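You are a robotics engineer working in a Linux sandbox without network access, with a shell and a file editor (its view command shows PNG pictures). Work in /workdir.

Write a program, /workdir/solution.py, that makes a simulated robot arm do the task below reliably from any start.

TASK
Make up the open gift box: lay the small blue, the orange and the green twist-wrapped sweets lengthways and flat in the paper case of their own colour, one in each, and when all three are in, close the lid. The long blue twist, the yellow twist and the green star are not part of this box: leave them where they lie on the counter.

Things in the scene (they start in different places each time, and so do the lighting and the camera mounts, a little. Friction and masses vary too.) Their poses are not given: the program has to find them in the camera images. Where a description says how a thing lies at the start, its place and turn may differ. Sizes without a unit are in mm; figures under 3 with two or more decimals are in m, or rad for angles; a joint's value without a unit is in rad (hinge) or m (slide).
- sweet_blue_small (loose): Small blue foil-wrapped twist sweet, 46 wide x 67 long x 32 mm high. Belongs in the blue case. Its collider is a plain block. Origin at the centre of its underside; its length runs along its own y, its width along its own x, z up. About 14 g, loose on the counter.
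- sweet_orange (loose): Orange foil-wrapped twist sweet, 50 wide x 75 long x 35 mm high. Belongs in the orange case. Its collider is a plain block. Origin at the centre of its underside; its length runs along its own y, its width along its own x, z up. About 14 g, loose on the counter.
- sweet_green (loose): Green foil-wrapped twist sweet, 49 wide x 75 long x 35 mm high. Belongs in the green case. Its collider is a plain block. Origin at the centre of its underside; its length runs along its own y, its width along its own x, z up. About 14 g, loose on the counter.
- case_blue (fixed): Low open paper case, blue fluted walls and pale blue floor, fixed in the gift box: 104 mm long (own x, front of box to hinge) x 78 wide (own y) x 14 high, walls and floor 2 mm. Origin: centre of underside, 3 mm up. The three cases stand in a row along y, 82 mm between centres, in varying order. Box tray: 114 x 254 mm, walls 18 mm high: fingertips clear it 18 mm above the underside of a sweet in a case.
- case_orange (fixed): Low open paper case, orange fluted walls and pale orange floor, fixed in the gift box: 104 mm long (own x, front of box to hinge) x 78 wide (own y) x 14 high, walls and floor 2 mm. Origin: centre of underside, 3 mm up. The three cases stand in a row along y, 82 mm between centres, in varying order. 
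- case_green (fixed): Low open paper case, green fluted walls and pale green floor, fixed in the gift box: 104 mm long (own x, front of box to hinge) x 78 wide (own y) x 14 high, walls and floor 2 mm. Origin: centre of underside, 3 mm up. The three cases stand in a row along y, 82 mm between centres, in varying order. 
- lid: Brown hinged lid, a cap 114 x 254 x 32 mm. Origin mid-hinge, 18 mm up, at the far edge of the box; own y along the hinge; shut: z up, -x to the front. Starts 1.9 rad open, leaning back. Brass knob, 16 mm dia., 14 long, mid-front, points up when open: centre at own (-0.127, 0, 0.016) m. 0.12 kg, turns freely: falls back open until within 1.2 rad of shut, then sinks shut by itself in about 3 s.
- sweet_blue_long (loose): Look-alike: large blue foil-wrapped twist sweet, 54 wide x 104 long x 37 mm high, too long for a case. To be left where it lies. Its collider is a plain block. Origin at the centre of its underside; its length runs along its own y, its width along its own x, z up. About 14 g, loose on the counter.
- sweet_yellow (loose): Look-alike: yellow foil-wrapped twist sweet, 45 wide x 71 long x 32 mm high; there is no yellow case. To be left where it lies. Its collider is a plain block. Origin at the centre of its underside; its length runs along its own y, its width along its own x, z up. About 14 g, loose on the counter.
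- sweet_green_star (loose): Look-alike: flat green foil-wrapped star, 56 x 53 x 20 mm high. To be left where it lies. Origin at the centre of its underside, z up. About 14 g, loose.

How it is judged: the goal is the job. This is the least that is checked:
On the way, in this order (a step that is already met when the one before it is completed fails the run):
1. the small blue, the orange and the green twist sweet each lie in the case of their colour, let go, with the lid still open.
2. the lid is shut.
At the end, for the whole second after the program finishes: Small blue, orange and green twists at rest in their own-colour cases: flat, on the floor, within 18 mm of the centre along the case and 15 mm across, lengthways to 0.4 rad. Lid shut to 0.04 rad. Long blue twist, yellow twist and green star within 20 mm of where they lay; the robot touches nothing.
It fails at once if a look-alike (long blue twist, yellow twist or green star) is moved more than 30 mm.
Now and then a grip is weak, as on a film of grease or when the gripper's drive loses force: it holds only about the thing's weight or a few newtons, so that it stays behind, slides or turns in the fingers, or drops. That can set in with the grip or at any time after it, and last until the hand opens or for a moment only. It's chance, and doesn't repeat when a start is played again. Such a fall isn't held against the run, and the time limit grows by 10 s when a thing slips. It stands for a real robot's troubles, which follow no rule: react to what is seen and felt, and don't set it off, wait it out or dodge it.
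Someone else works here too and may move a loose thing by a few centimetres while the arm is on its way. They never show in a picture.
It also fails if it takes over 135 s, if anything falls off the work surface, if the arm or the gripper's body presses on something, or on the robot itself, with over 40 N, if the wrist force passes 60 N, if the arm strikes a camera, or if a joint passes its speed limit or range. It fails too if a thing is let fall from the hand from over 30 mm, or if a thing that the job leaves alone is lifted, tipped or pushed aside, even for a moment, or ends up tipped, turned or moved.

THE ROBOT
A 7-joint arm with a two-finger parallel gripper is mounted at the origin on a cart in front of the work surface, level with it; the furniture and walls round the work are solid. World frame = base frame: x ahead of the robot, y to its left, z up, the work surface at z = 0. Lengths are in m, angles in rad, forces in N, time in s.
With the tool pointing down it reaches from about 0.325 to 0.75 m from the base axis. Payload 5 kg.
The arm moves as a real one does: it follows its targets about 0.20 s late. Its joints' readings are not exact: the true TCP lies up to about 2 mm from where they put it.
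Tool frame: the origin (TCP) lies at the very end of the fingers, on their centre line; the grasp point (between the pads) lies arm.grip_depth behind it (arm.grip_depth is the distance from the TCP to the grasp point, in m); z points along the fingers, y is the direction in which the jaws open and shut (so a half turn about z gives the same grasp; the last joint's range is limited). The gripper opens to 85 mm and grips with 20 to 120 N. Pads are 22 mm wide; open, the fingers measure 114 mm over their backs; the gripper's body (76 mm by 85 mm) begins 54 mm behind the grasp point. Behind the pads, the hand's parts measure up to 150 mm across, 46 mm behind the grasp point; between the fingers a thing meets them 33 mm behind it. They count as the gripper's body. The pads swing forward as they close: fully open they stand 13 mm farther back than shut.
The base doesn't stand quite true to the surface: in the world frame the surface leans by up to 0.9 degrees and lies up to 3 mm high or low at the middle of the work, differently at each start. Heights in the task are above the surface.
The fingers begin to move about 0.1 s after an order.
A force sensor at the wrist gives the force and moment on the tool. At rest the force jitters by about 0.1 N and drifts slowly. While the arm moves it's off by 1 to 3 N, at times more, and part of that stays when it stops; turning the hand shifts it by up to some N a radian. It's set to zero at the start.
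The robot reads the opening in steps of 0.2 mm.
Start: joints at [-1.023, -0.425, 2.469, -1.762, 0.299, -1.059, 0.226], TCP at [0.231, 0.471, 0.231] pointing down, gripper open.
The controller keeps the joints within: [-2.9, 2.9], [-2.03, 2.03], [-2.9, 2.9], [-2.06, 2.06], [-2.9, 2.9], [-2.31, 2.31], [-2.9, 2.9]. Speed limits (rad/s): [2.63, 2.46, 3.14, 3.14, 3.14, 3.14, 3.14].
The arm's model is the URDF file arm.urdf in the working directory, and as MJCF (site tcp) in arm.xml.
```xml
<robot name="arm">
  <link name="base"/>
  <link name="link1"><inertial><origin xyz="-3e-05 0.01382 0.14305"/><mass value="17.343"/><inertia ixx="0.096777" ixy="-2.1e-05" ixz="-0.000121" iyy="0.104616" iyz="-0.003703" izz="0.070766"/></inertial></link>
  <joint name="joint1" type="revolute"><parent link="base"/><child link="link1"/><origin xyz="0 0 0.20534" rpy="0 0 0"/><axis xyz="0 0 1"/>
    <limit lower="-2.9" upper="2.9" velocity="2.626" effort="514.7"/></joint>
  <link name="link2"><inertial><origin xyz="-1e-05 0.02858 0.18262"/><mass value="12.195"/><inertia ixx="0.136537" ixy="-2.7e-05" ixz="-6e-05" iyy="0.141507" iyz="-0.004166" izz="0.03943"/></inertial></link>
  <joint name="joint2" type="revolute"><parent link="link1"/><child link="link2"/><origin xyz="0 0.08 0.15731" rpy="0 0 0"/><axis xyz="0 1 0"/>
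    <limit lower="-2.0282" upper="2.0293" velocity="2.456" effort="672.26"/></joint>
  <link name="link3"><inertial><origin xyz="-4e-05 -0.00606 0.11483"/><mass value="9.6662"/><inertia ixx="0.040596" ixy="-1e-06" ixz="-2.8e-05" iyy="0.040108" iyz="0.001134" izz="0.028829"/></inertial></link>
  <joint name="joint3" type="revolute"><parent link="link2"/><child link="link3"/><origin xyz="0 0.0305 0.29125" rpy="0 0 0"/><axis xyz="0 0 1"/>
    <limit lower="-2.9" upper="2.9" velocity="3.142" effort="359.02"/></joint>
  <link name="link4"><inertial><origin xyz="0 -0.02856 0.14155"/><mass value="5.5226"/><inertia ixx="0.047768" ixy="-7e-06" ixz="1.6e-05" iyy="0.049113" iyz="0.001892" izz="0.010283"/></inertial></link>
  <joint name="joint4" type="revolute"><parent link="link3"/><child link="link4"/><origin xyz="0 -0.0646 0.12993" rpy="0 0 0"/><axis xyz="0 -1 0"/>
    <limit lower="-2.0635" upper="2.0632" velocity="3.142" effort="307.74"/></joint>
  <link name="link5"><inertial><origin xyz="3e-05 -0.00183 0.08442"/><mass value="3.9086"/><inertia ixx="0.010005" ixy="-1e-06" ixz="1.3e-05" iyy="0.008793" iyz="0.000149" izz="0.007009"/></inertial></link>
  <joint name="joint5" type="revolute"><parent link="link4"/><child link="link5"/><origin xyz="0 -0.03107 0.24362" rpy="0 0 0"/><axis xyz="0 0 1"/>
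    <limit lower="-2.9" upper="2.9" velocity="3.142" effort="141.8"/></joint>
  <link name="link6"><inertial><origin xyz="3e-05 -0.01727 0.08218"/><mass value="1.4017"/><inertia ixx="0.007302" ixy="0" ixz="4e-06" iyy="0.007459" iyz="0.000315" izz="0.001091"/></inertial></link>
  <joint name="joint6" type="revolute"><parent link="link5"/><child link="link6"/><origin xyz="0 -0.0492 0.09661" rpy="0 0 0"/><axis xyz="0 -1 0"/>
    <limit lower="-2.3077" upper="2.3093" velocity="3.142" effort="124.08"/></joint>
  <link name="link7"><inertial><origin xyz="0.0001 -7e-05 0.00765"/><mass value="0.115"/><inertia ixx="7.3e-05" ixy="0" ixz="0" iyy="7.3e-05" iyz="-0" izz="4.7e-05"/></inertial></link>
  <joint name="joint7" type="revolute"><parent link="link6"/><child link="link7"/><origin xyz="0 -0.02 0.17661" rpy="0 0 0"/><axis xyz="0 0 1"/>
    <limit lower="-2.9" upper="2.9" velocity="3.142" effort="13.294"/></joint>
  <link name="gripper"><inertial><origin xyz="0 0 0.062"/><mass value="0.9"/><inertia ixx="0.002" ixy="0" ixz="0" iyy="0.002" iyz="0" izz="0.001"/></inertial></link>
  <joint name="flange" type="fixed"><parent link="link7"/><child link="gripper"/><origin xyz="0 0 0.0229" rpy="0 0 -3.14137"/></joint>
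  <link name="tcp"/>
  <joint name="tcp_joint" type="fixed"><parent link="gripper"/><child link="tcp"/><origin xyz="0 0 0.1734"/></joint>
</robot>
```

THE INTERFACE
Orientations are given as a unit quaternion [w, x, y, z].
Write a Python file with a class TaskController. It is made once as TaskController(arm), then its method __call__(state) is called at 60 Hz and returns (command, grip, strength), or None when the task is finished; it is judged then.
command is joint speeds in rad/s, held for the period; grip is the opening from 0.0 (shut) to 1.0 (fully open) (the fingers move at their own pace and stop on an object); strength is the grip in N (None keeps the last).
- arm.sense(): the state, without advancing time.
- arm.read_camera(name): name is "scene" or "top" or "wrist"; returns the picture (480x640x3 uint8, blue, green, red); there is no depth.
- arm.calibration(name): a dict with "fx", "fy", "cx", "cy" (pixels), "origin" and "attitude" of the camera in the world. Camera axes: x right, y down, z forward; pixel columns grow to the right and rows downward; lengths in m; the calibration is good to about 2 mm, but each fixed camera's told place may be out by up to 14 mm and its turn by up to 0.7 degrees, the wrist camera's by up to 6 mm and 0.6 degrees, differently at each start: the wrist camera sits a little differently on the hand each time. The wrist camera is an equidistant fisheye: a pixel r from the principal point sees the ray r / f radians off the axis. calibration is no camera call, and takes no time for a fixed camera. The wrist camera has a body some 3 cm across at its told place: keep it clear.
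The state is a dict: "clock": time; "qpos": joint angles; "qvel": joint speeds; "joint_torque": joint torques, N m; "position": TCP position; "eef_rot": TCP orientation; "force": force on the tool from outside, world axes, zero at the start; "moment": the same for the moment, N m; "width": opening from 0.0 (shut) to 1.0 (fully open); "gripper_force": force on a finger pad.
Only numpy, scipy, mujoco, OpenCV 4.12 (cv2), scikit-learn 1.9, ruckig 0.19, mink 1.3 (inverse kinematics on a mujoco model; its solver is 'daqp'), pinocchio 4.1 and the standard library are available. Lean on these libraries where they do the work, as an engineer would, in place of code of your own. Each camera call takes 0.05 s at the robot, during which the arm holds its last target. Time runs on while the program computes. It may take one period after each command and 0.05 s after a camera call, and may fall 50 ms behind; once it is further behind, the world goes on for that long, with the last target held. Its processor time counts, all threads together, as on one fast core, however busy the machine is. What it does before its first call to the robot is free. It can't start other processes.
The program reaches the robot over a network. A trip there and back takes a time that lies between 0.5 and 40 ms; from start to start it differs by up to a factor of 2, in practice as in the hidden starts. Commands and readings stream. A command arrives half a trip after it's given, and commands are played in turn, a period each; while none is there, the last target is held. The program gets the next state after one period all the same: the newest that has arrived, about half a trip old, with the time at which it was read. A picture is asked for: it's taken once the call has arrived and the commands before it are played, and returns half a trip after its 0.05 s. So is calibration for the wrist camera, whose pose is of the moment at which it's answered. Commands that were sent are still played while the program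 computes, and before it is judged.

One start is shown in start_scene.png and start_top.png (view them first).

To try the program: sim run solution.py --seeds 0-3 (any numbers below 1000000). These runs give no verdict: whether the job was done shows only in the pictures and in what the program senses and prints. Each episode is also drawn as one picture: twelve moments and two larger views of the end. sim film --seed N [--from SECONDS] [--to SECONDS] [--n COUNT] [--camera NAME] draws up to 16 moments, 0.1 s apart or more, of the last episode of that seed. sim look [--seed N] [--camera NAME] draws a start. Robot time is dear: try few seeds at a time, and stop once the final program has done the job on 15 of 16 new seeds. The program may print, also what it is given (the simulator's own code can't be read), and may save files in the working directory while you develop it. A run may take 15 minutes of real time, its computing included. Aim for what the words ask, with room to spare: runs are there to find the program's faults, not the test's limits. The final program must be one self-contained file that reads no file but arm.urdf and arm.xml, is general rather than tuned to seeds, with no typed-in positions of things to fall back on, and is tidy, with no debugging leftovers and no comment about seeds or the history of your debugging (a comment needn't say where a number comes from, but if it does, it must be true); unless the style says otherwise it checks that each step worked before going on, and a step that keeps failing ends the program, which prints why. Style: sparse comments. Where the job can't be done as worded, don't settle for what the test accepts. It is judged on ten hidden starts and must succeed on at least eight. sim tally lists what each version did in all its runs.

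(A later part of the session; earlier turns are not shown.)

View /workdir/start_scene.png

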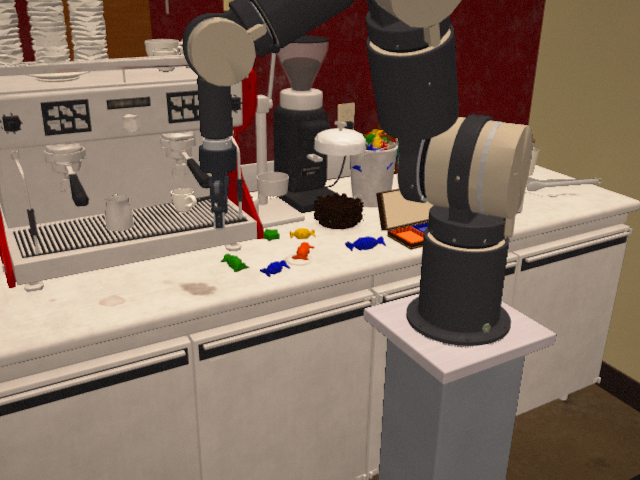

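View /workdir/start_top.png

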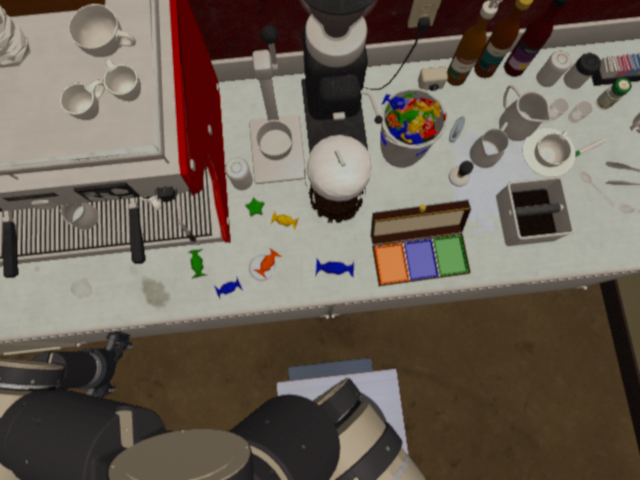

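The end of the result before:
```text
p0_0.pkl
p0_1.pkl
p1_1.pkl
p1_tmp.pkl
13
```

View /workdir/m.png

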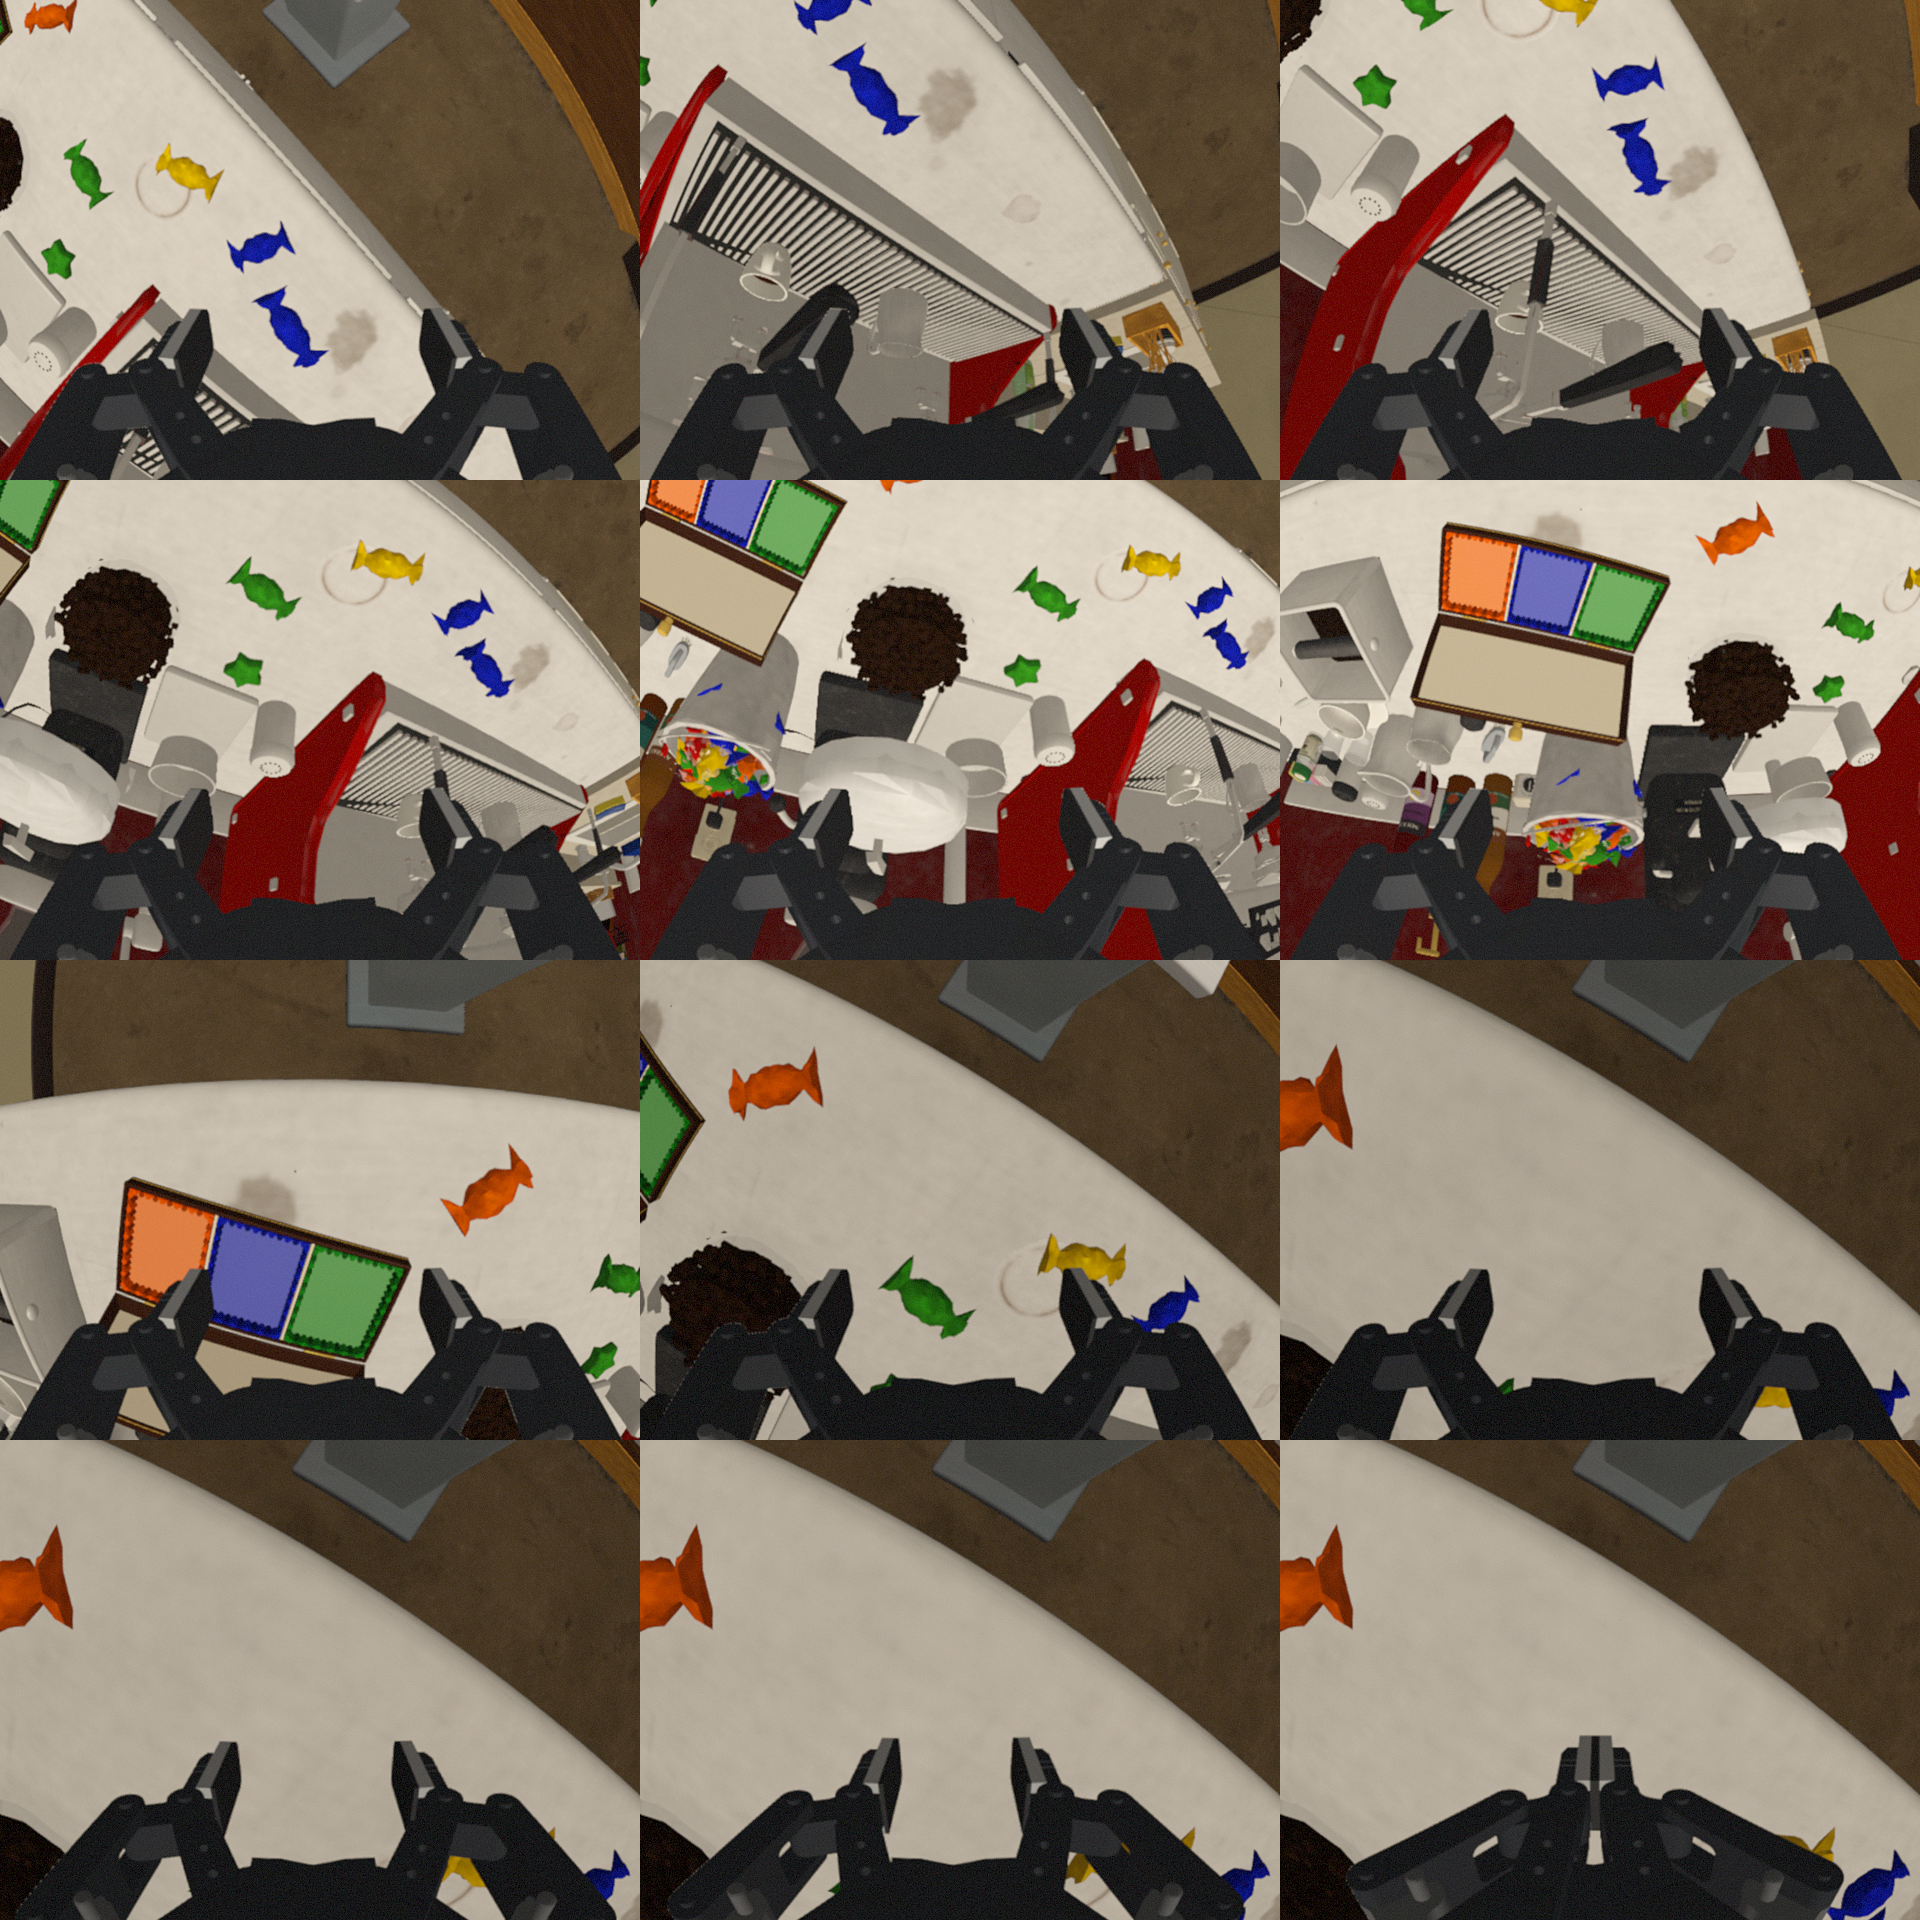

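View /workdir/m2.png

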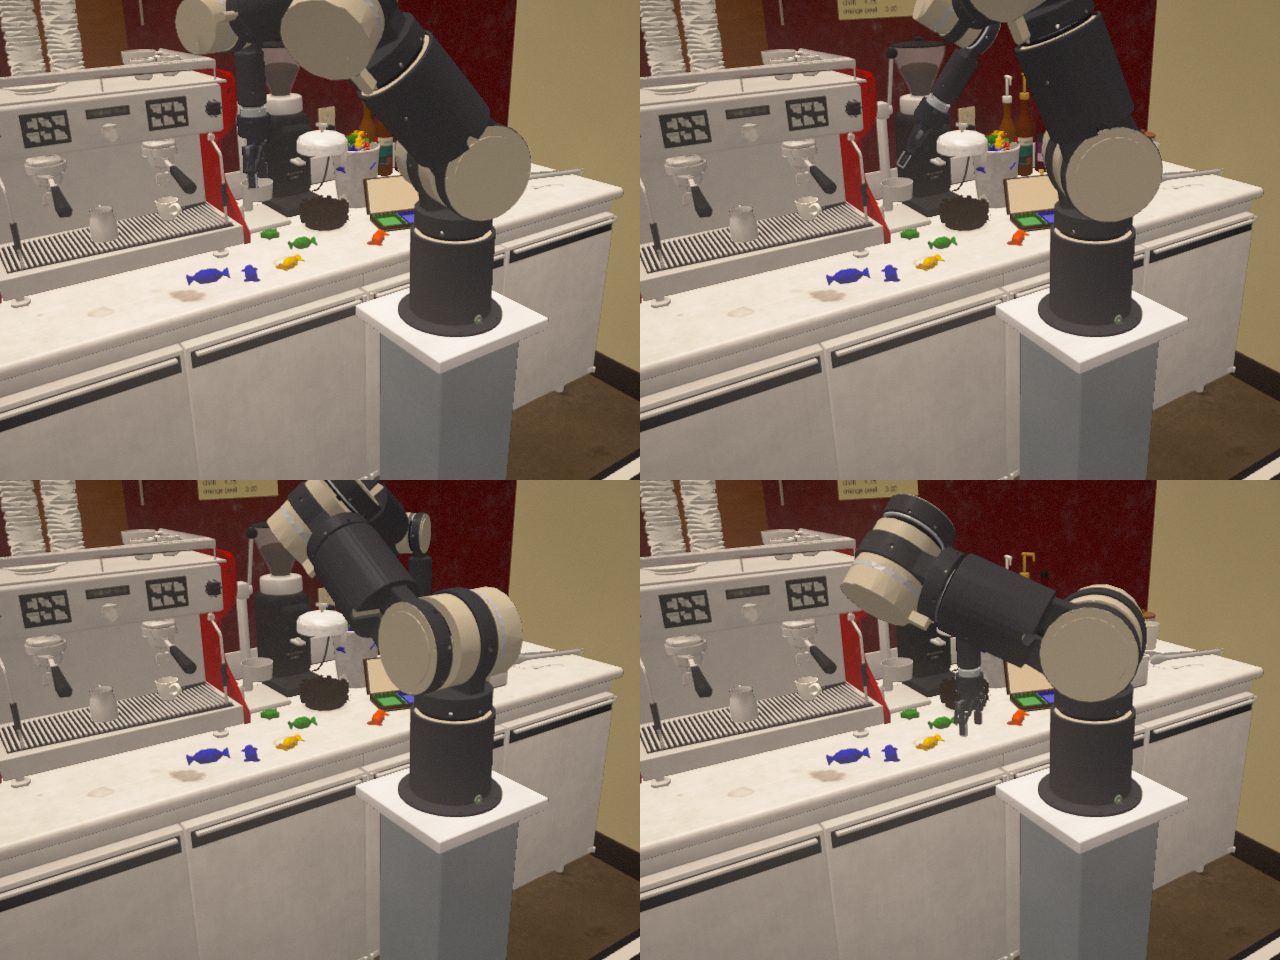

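```bash
cd /workdir; cat > an1.py <<'E'
import numpy as np, cv2, pickle
from scipy.spatial.transform import Rotation as Ro
def q2R(q): return Ro.from_quat(q,scalar_first=True).as_matrix()
np.set_printoptions(precision=4,suppress=True,linewidth=150)
log,pics=pickle.load(open('d/p1_1.pkl','rb'))
W=[p for p in pics if p[0]=='wrist'];T=[p for p in pics if p[0]=='top'];S=[p for p in pics if p[0]=='scene']
def ray(p,u,v):
    c=p[2];x,y=(u-c['cx'])/c['fx'],(v-c['cy'])/c['fy']
    if p[0]=='wrist': r=np.hypot(x,y);d=np.array([x/r*np.sin(r),y/r*np.sin(r),np.cos(r)])
    else: d=np.array([x,y,1]);d/=np.linalg.norm(d)
    return c['origin'],q2R(c['attitude'])@d
def tri(*obs):
    A=np.zeros((3,3));b=np.zeros(3)
    for o in obs: o,d=ray(*o);M=np.eye(3)-np.outer(d,d);A+=M;b+=M@o
    return np.linalg.solve(A,b)
def pl(p,u,v,ax,val): o,d=ray(p,u,v);return o+d*(val-o[ax])/d[ax]
if __name__=='__main__':
    print('panel tip',tri((W[1],153,287),(W[2],82,66),(W[3],228,116),(W[4],378,193),(W[5],508,180)))
    print('handle tip',tri((W[2],205,300),(W[3],395,355),(S[1],183,198)), tri((W[3],395,355),(T[0],142,250)))
    print('handle root',tri((W[3],283,397),(S[1],166,172)))
    print('wand tip',tri((W[3],272,201),(W[4],434,256),(W[5],562,226)))
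    print('wand grip top',tri((W[3],258,303),(W[5],590,298)))
    print('wand bend',tri((W[3],240,410),(S[1],212,145)))
    print('shaker top',tri((W[1],43,361),(W[3],91,206),(W[4],272,288),(W[5],415,277)))
    print('jar knob',tri((W[4],22,385),(W[5],238,385),(T[0],356,167)),tri((W[5],238,385),(S[1],322,127)))
    print('beans',[pl(W[5],u,v,2,0) for u,v in((270,105),)],[pl(W[8],u,v,2,0) for u,v in((85,278),)])
    print('jar lid rim',[pl(T[0],u,v,2,.22) for u,v in((325,178),(390,178),(357,146),(357,211))])
    print('panel',[pl(W[4],u,v,1,.272) for u,v in((385,205),(372,240),(320,310),(315,410))])
    print('panel',[pl(S[1],u,v,1,.285) for u,v in((250,243),(248,210),(228,165),(236,140),(238,100),(228,72))])
    print('front top',[pl(T[0],u,v,2,.42) for u,v in((175,195),(30,190))])
    q=np.array([l[0]['qpos'] for l in log]);qc=np.array([l[1] for l in log]);t=np.array([l[0]['clock'] for l in log])
    for i in range(0,300,6): print(i,round(t[i],3),qc[i,2].round(4),q[i,2].round(4),log[i][0]['force'])
    F=np.array([l[0]['force'] for l in log]);k=np.argmax(F[:,2])
    for i in range(k-12,k+16): print(round(t[i],3),F[i],log[i][0]['position'][2].round(5))
E
python an1.py; python -c "
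from an1 import *
cv2.imwrite('m.png',np.vstack([np.hstack([cv2.resize(W[7][1][190:430,100:420],None,fx=3,fy=3,interpolation=cv2.INTER_CUBIC),cv2.resize(W[9][1][240:480,160:480],None,fx=3,fy=3,interpolation=cv2.INTER_CUBIC)]),np.hstack([cv2.resize(S[1][1][40:280,100:420],None,fx=3,fy=3,interpolation=cv2.INTER_CUBIC),cv2.resize(W[8][1][240:480,200:520],None,fx=3,fy=3,interpolation=cv2.INTER_CUBIC)])]))"
```

View /workdir/m.png

```text
panel tip [0.5307 0.2483 0.0604]
handle tip [0.4612 0.4265 0.2509] [0.4678 0.4218 0.2636]
handle root [0.5809 0.4186 0.2758]
wand tip [0.5236 0.3185 0.1305]
wand grip top [0.5264 0.3193 0.2379]
wand bend [0.5241 0.3092 0.327 ]
shaker top [0.7249 0.2041 0.1075]
jar knob [ 0.6374 -0.0541  0.329 ] [ 0.5981 -0.059   0.319 ]
beans [array([ 0.582 , -0.0697,  0.    ])] [array([ 0.5908, -0.1098,  0.    ])]
jar lid rim [array([0.6531, 0.0114, 0.22  ]), array([ 0.6511, -0.1425,  0.22  ]), array([ 0.7332, -0.0666,  0.22  ]), array([ 0.5709, -0.0622,  0.22  ])]
panel [array([0.5457, 0.272 , 0.0576]), array([0.5776, 0.272 , 0.0918]), array([0.7035, 0.272 , 0.1339]), array([0.7145, 0.272 , 0.2754])]
panel [array([0.401 , 0.285 , 0.0979]), array([0.3957, 0.285 , 0.1877]), array([0.4928, 0.285 , 0.28  ]), array([0.4295, 0.285 , 0.3566]), array([0.3977, 0.285 , 0.4568]), array([0.4398, 0.285 , 0.5157])]
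front top [array([0.55  , 0.3049, 0.42  ]), array([0.5637, 0.588 , 0.42  ])]
0 0.0 2.4696 2.4696 [0. 0. 0.]
6 0.092 2.4696 2.4696 [-0.0983 -0.0743  0.1319]
12 0.192 2.4696 2.4695 [ 0.0818  0.0302 -0.0263]
18 0.292 2.4696 2.4696 [ 0.1308 -0.1944 -0.1131]
24 0.392 2.4696 2.4696 [ 0.0483  0.0471 -0.0278]
30 0.492 2.4696 2.4696 [-0.0424  0.1121 -0.0713]
36 0.592 2.4696 2.4696 [-0.1319  0.2003 -0.0963]
42 0.9 2.4666 2.4695 [-0.0071  0.0428  0.1234]
48 1.0 2.4384 2.4694 [-0.0021  0.0398 -0.3172]
54 1.1 2.3661 2.4615 [-0.0869 -0.1599 -0.9532]
60 1.2 2.2482 2.4273 [ 0.7154  0.6674 -1.4816]
66 1.3 2.0962 2.3558 [-1.3672 -0.3138 -1.4173]
72 1.4 1.9362 2.2442 [ 0.0974  1.9517 -1.2505]
78 1.5 1.7762 2.1032 [0.5982 1.6029 0.0876]
84 1.6 1.6162 1.9498 [0.101  1.4765 1.09  ]
90 1.7 1.4562 1.7924 [0.1089 0.2238 0.4902]
96 1.8 1.2962 1.6334 [-0.6064  0.547   0.358 ]
102 1.9 1.1362 1.4737 [ 0.8739 -0.455   0.6615]
108 2.0 0.9762 1.3137 [ 0.4856 -0.5784  0.8807]
114 2.1 0.8162 1.1537 [ 0.1965 -0.4087  1.3979]
120 2.2 0.6562 0.9937 [-0.7833 -1.029   0.5886]
126 2.3 0.4962 0.8337 [0.5186 0.5437 1.1569]
132 2.4 0.3362 0.6737 [ 0.6122 -0.8908 -0.9556]
138 2.5 0.1762 0.5137 [-0.2212 -0.8903 -0.6099]
144 2.6 0.0162 0.3537 [-0.2112 -1.9918 -0.5497]
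150 2.7 -0.1438 0.1938 [ 0.1088  0.1861 -1.6418]
156 2.8 -0.3038 0.0338 [ 1.1999 -0.9676 -2.253 ]
162 2.9 -0.4638 -0.1261 [ 0.5588 -2.0097 -0.1882]
168 3.0 -0.6214 -0.286 [-1.074  -3.2508 -0.1881]
174 3.1 -0.7555 -0.4455 [ 0.7593 -0.0503 -0.2678]
180 3.2 -0.8459 -0.5983 [-0.6795 -2.3208 -0.7681]
186 3.3 -0.8906 -0.7274 [-0.1622 -2.1332 -0.5098]
192 3.4 -0.8999 -0.8185 [-1.0561 -1.8797  0.6276]
198 3.5 -0.9 -0.8689 [-0.2791 -0.8176 -0.3337]
204 3.6 -0.9 -0.8885 [-1.0317 -0.976  -0.6454]
210 3.7 -0.9 -0.8939 [-0.5797 -1.3162 -0.0913]
216 3.8 -0.9 -0.8967 [-0.3191 -1.4377  0.0592]
222 3.9 -0.9 -0.8985 [-0.4514 -1.5067 -0.303 ]
228 4.0 -0.9 -0.8992 [-0.8392 -1.0293 -0.1666]
234 4.308 -0.9 -0.8999 [-0.3452 -1.1252 -0.3624]
240 4.408 -0.9 -0.9 [-0.3491 -1.0063 -0.0644]
246 4.508 -0.9 -0.9001 [-0.4137 -1.4241 -0.0547]
252 4.608 -0.9 -0.9001 [-0.315  -1.3691  0.032 ]
258 4.708 -0.9 -0.9001 [-0.7715 -2.5283  0.3483]
264 4.808 -0.9 -0.9001 [-0.5123 -2.6407 -0.6337]
270 4.908 -0.9 -0.9001 [ 0.8266 -1.7249 -0.207 ]
276 5.008 -0.9 -0.9002 [ 0.7467 -1.7302 -0.3874]
282 5.108 -0.9 -0.9002 [-1.6849 -1.0347 -1.3184]
288 5.208 -0.9 -0.9002 [-0.3067 -1.8286 -0.8131]
294 5.308 -0.9 -0.9002 [-0.2106 -1.4849 -1.0129]
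42.483 [-0.3605 -1.1752  0.0066] 0.00353
42.5 [-0.7044 -1.1655 -0.0924] 0.0035
42.517 [-0.5349 -0.9263  0.2526] 0.00347
42.533 [-0.7383 -1.0425  0.0084] 0.00343
42.55 [-0.6865 -1.0065  0.2537] 0.0034
42.567 [-0.7869 -1.1181  0.0709] 0.00337
42.583 [-0.6426 -0.9966  0.965 ] 0.00333
42.6 [-0.912  -0.9095  3.2859] 0.0033
42.617 [-1.1542 -0.3067  6.9578] 0.00328
42.633 [-1.7123 -0.0364 10.7189] 0.00327
42.65 [-2.221   0.2181 13.985 ] 0.00325
42.667 [-2.6411  0.6192 16.5987] 0.00324
42.683 [-3.0239  0.6852 17.8162] 0.00324
42.7 [-3.1798  0.6989 17.5548] 0.00324
42.717 [-3.2235  0.7903 17.6425] 0.00324
42.733 [-3.3417  0.7201 17.4629] 0.00324
42.75 [-3.4427  0.7759 17.2766] 0.00324
42.767 [-3.2746  0.5184 16.819 ] 0.00324
42.783 [-3.435   0.1483 15.606 ] 0.00325
42.8 [-3.7148 -0.4422 13.9107] 0.00326
42.817 [-3.8115 -0.8853 11.7744] 0.00326
42.833 [-4.1522 -1.6973  9.9376] 0.00327
42.85 [-4.4303 -2.1696  8.1697] 0.00328
42.867 [-4.2446 -2.3167  6.6347] 0.00329
42.883 [-4.3447 -2.6303  5.2969] 0.0033
42.9 [-3.991  -2.2406  4.2702] 0.0033
42.917 [-3.6521 -2.2428  3.5489] 0.00331
42.933 [-3.1924 -1.7163  3.0407] 0.00331
```

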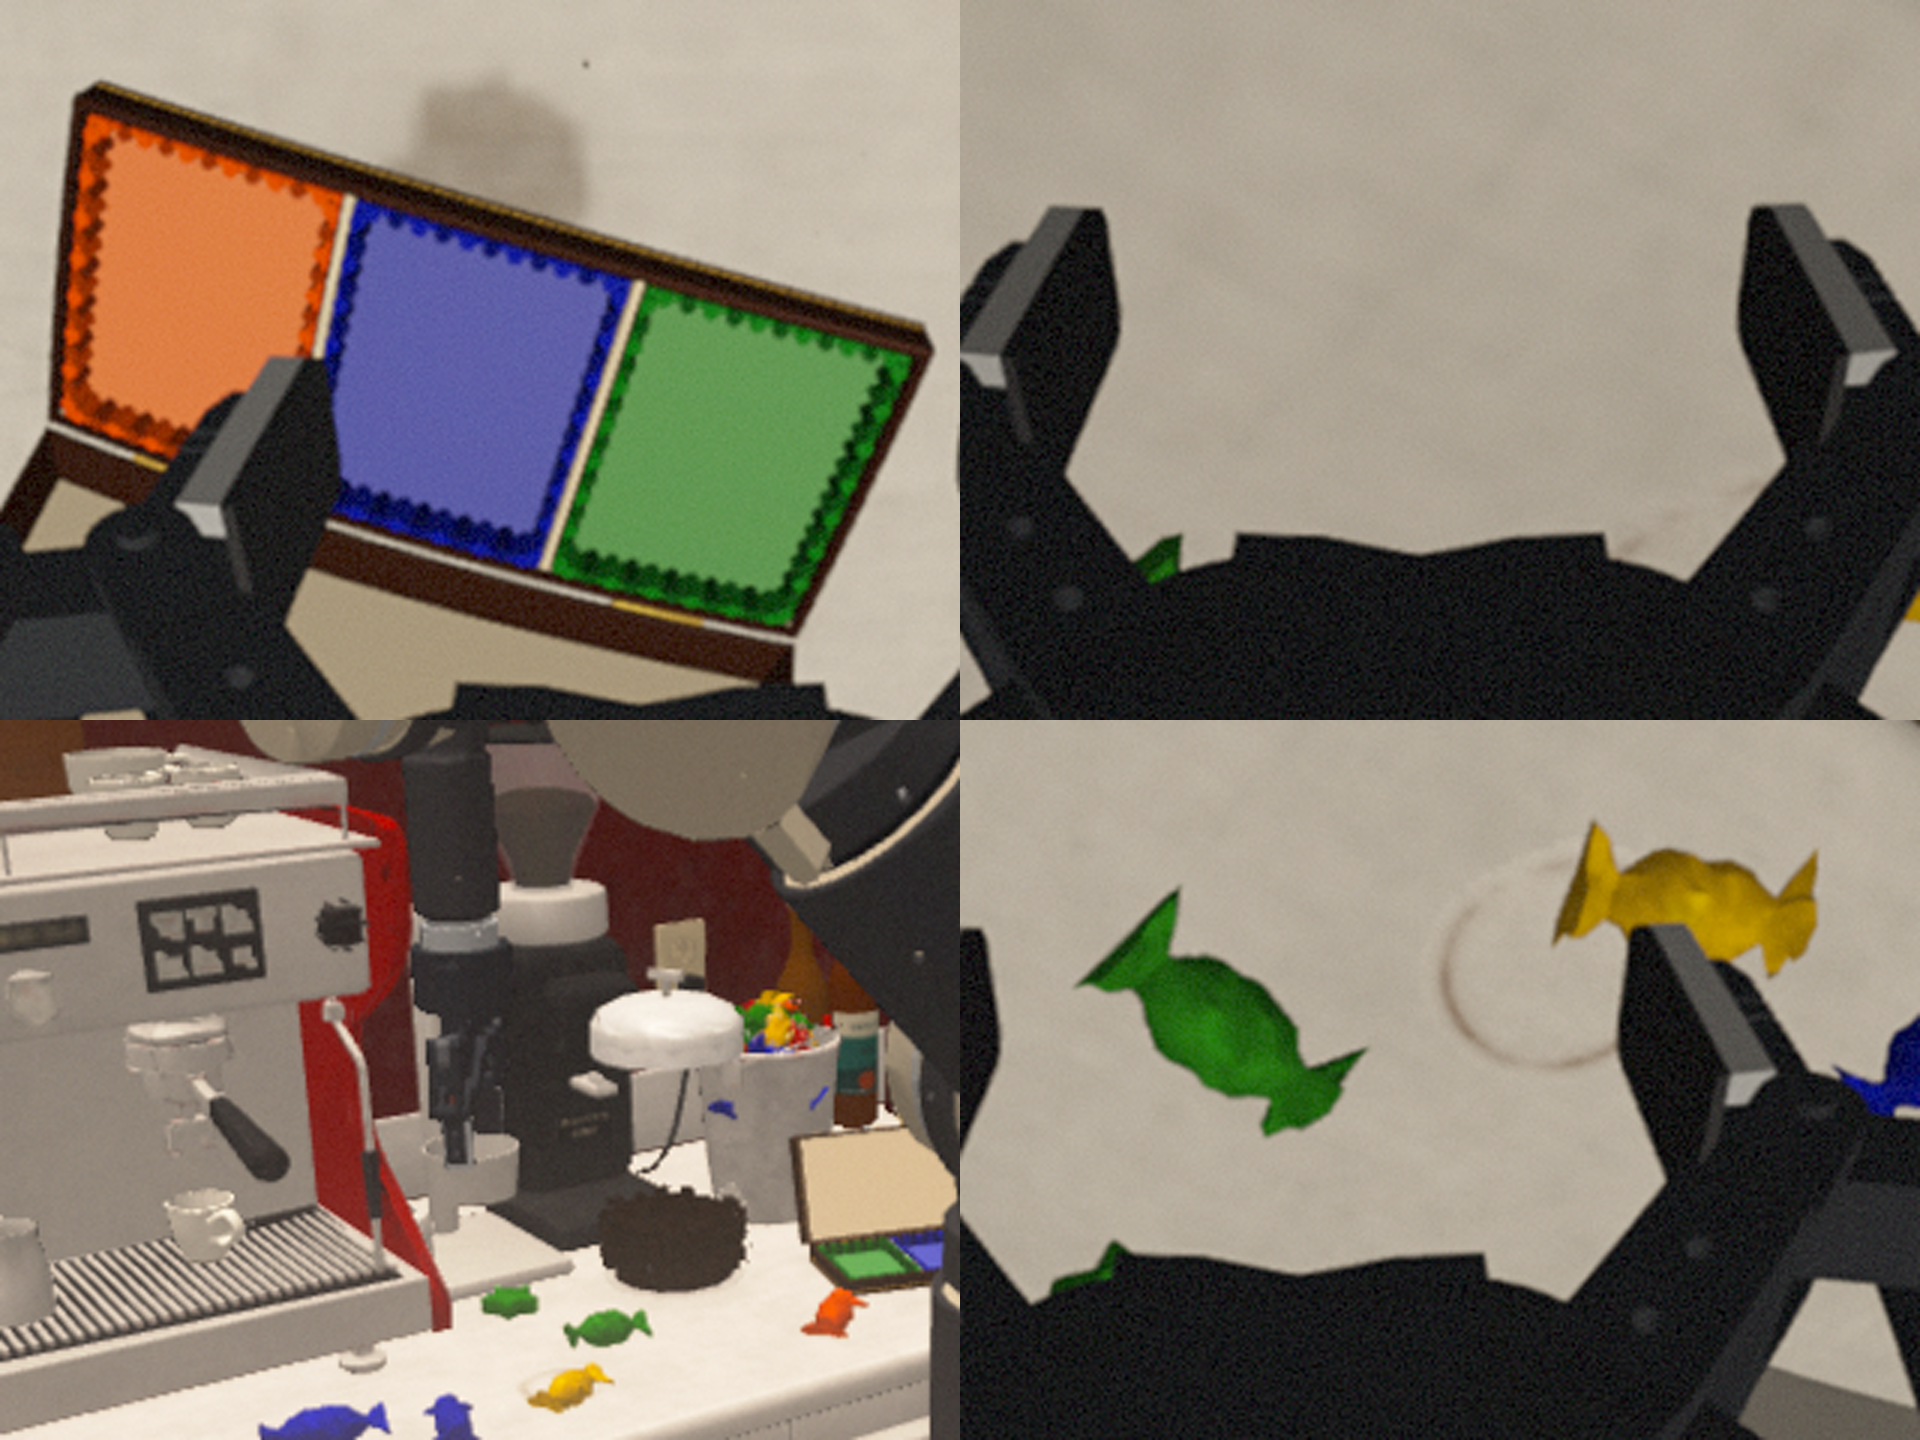

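```bash
cd /workdir; (for s in $(seq 140 199); do f=$(sim look --seed $s --camera top | awk '{print $2}'); mv $f L/top_$s.png; done) ; cat > an2.py <<'E'
from an1 import *
import glob
ref=T[0][1]
# fix the reference top camera with counter points seen by the wrist camera
pts=[((W[1],352,338),(157,283),0),((W[1],163,188),(267,269),0),((W[1],59,259),(285,201),.01),((W[1],88,174),(297,247),.018),((W[7],487,230),(370,283),.018),((W[7],255,320),(444,253),.01)]
err=[]
for w,t,z in pts: a=pl(*w,2,z+.003);b=pl(T[0],*t,2,z+.003);print(a,b-a);err.append(b-a)
off=np.mean(err,0)
sift=cv2.SIFT_create(contrastThreshold=.02);mask=np.zeros((480,640),'u1');mask[70:325,60:]=255;mask[:200,:240]=0
k0,d0=sift.detectAndCompute(ref,mask)
c=T[0][2];xs=np.arange(.8,.3,-.002);ys=np.arange(.6,-.5,-.002);X,Y=np.meshgrid(xs,ys,indexing='ij')
P=(np.stack([X,Y,0*X+.017],-1)+off-c['origin'])@q2R(c['attitude']);u=P[...,0]/P[...,2]*c['fx']+c['cx'];v=P[...,1]/P[...,2]*c['fy']+c['cy']
out={}
for f in sorted(glob.glob('L/top_*')):
    im=cv2.imread(f);k,d=sift.detectAndCompute(im,None)
    m=[a for a,b in cv2.BFMatcher().knnMatch(d0,d,k=2) if a.distance<.75*b.distance]
    H,inl=cv2.estimateAffine2D(np.float32([k0[a.queryIdx].pt for a in m]),np.float32([k[a.trainIdx].pt for a in m]),ransacReprojThreshold=2)
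    uv=np.stack([u,v,0*u+1],-1)@H.T
    out[f[6:9]]=cv2.remap(im,uv[...,0].astype('f4'),uv[...,1].astype('f4'),cv2.INTER_LINEAR)
pickle.dump(out,open('d/orthos.pkl','wb'))
A=np.array(list(out.values()));med=np.median(A,0).astype('u1')
w=cv2.resize(med,None,fx=3,fy=3)
for n,o in out.items():
    h=cv2.cvtColor(o,cv2.COLOR_BGR2HSV);ch=o.max(2).astype(int)-o.min(2)
    m=((ch>40)&(h[...,0]>3)&(h[...,0]<150)).astype('u1');N,l,st,ce=cv2.connectedComponentsWithStats(m)
    for i in range(1,N):
        if 200<st[i,4]<800 and ce[i,0]<370 and ce[i,1]>40:
            p=np.argwhere(l==i);e,V=np.linalg.eigh(np.cov(p.T));hue=np.median(h[...,0][l==i])
            tgt=(hue<15 or hue>40) and 2<e[1]/e[0] and e[1]<135
            a=V[::-1,1]*45;cc=ce[i]*3
            cv2.line(w,tuple((cc-a).astype(int)),tuple((cc+a).astype(int)),(0,0,255) if tgt else (120,120,120),2 if tgt else 1)
for i in range(0,750,150): cv2.line(w,(0,i),(1650,i),(0,255,255));cv2.putText(w,f'{xs[i//3]:.1f}',(0,i+12),0,.5,(0,255,255))
for i in range(0,1650,150): cv2.line(w,(i,0),(i,800),(0,255,255));cv2.putText(w,f'{ys[i//3]:.1f}',(i,740),0,.5,(0,255,255))
cv2.imwrite('m.png',w)
cv2.imwrite('m2.png',np.vstack([np.hstack([T[i][1] for i in r]) for r in ((1,2,3),(6,7,8))]))
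E
python an2.py
```

View /workdir/m.png

View /workdir/m2.png

```text
[0.4267 0.4714 0.003 ] [ 0.0103 -0.0036 -0.    ]
[0.4633 0.173  0.003 ] [ 0.0089 -0.0032 -0.    ]
[0.6553 0.1216 0.013 ] [ 0.0063 -0.0008 -0.    ]
[0.5178 0.0909 0.021 ] [ 0.0109 -0.0036 -0.    ]
[ 0.4255 -0.1119  0.021 ] [ 0.0029  0.0047 -0.    ]
[ 0.5098 -0.3041  0.013 ] [-0.0007 -0.0073 -0.    ]
```

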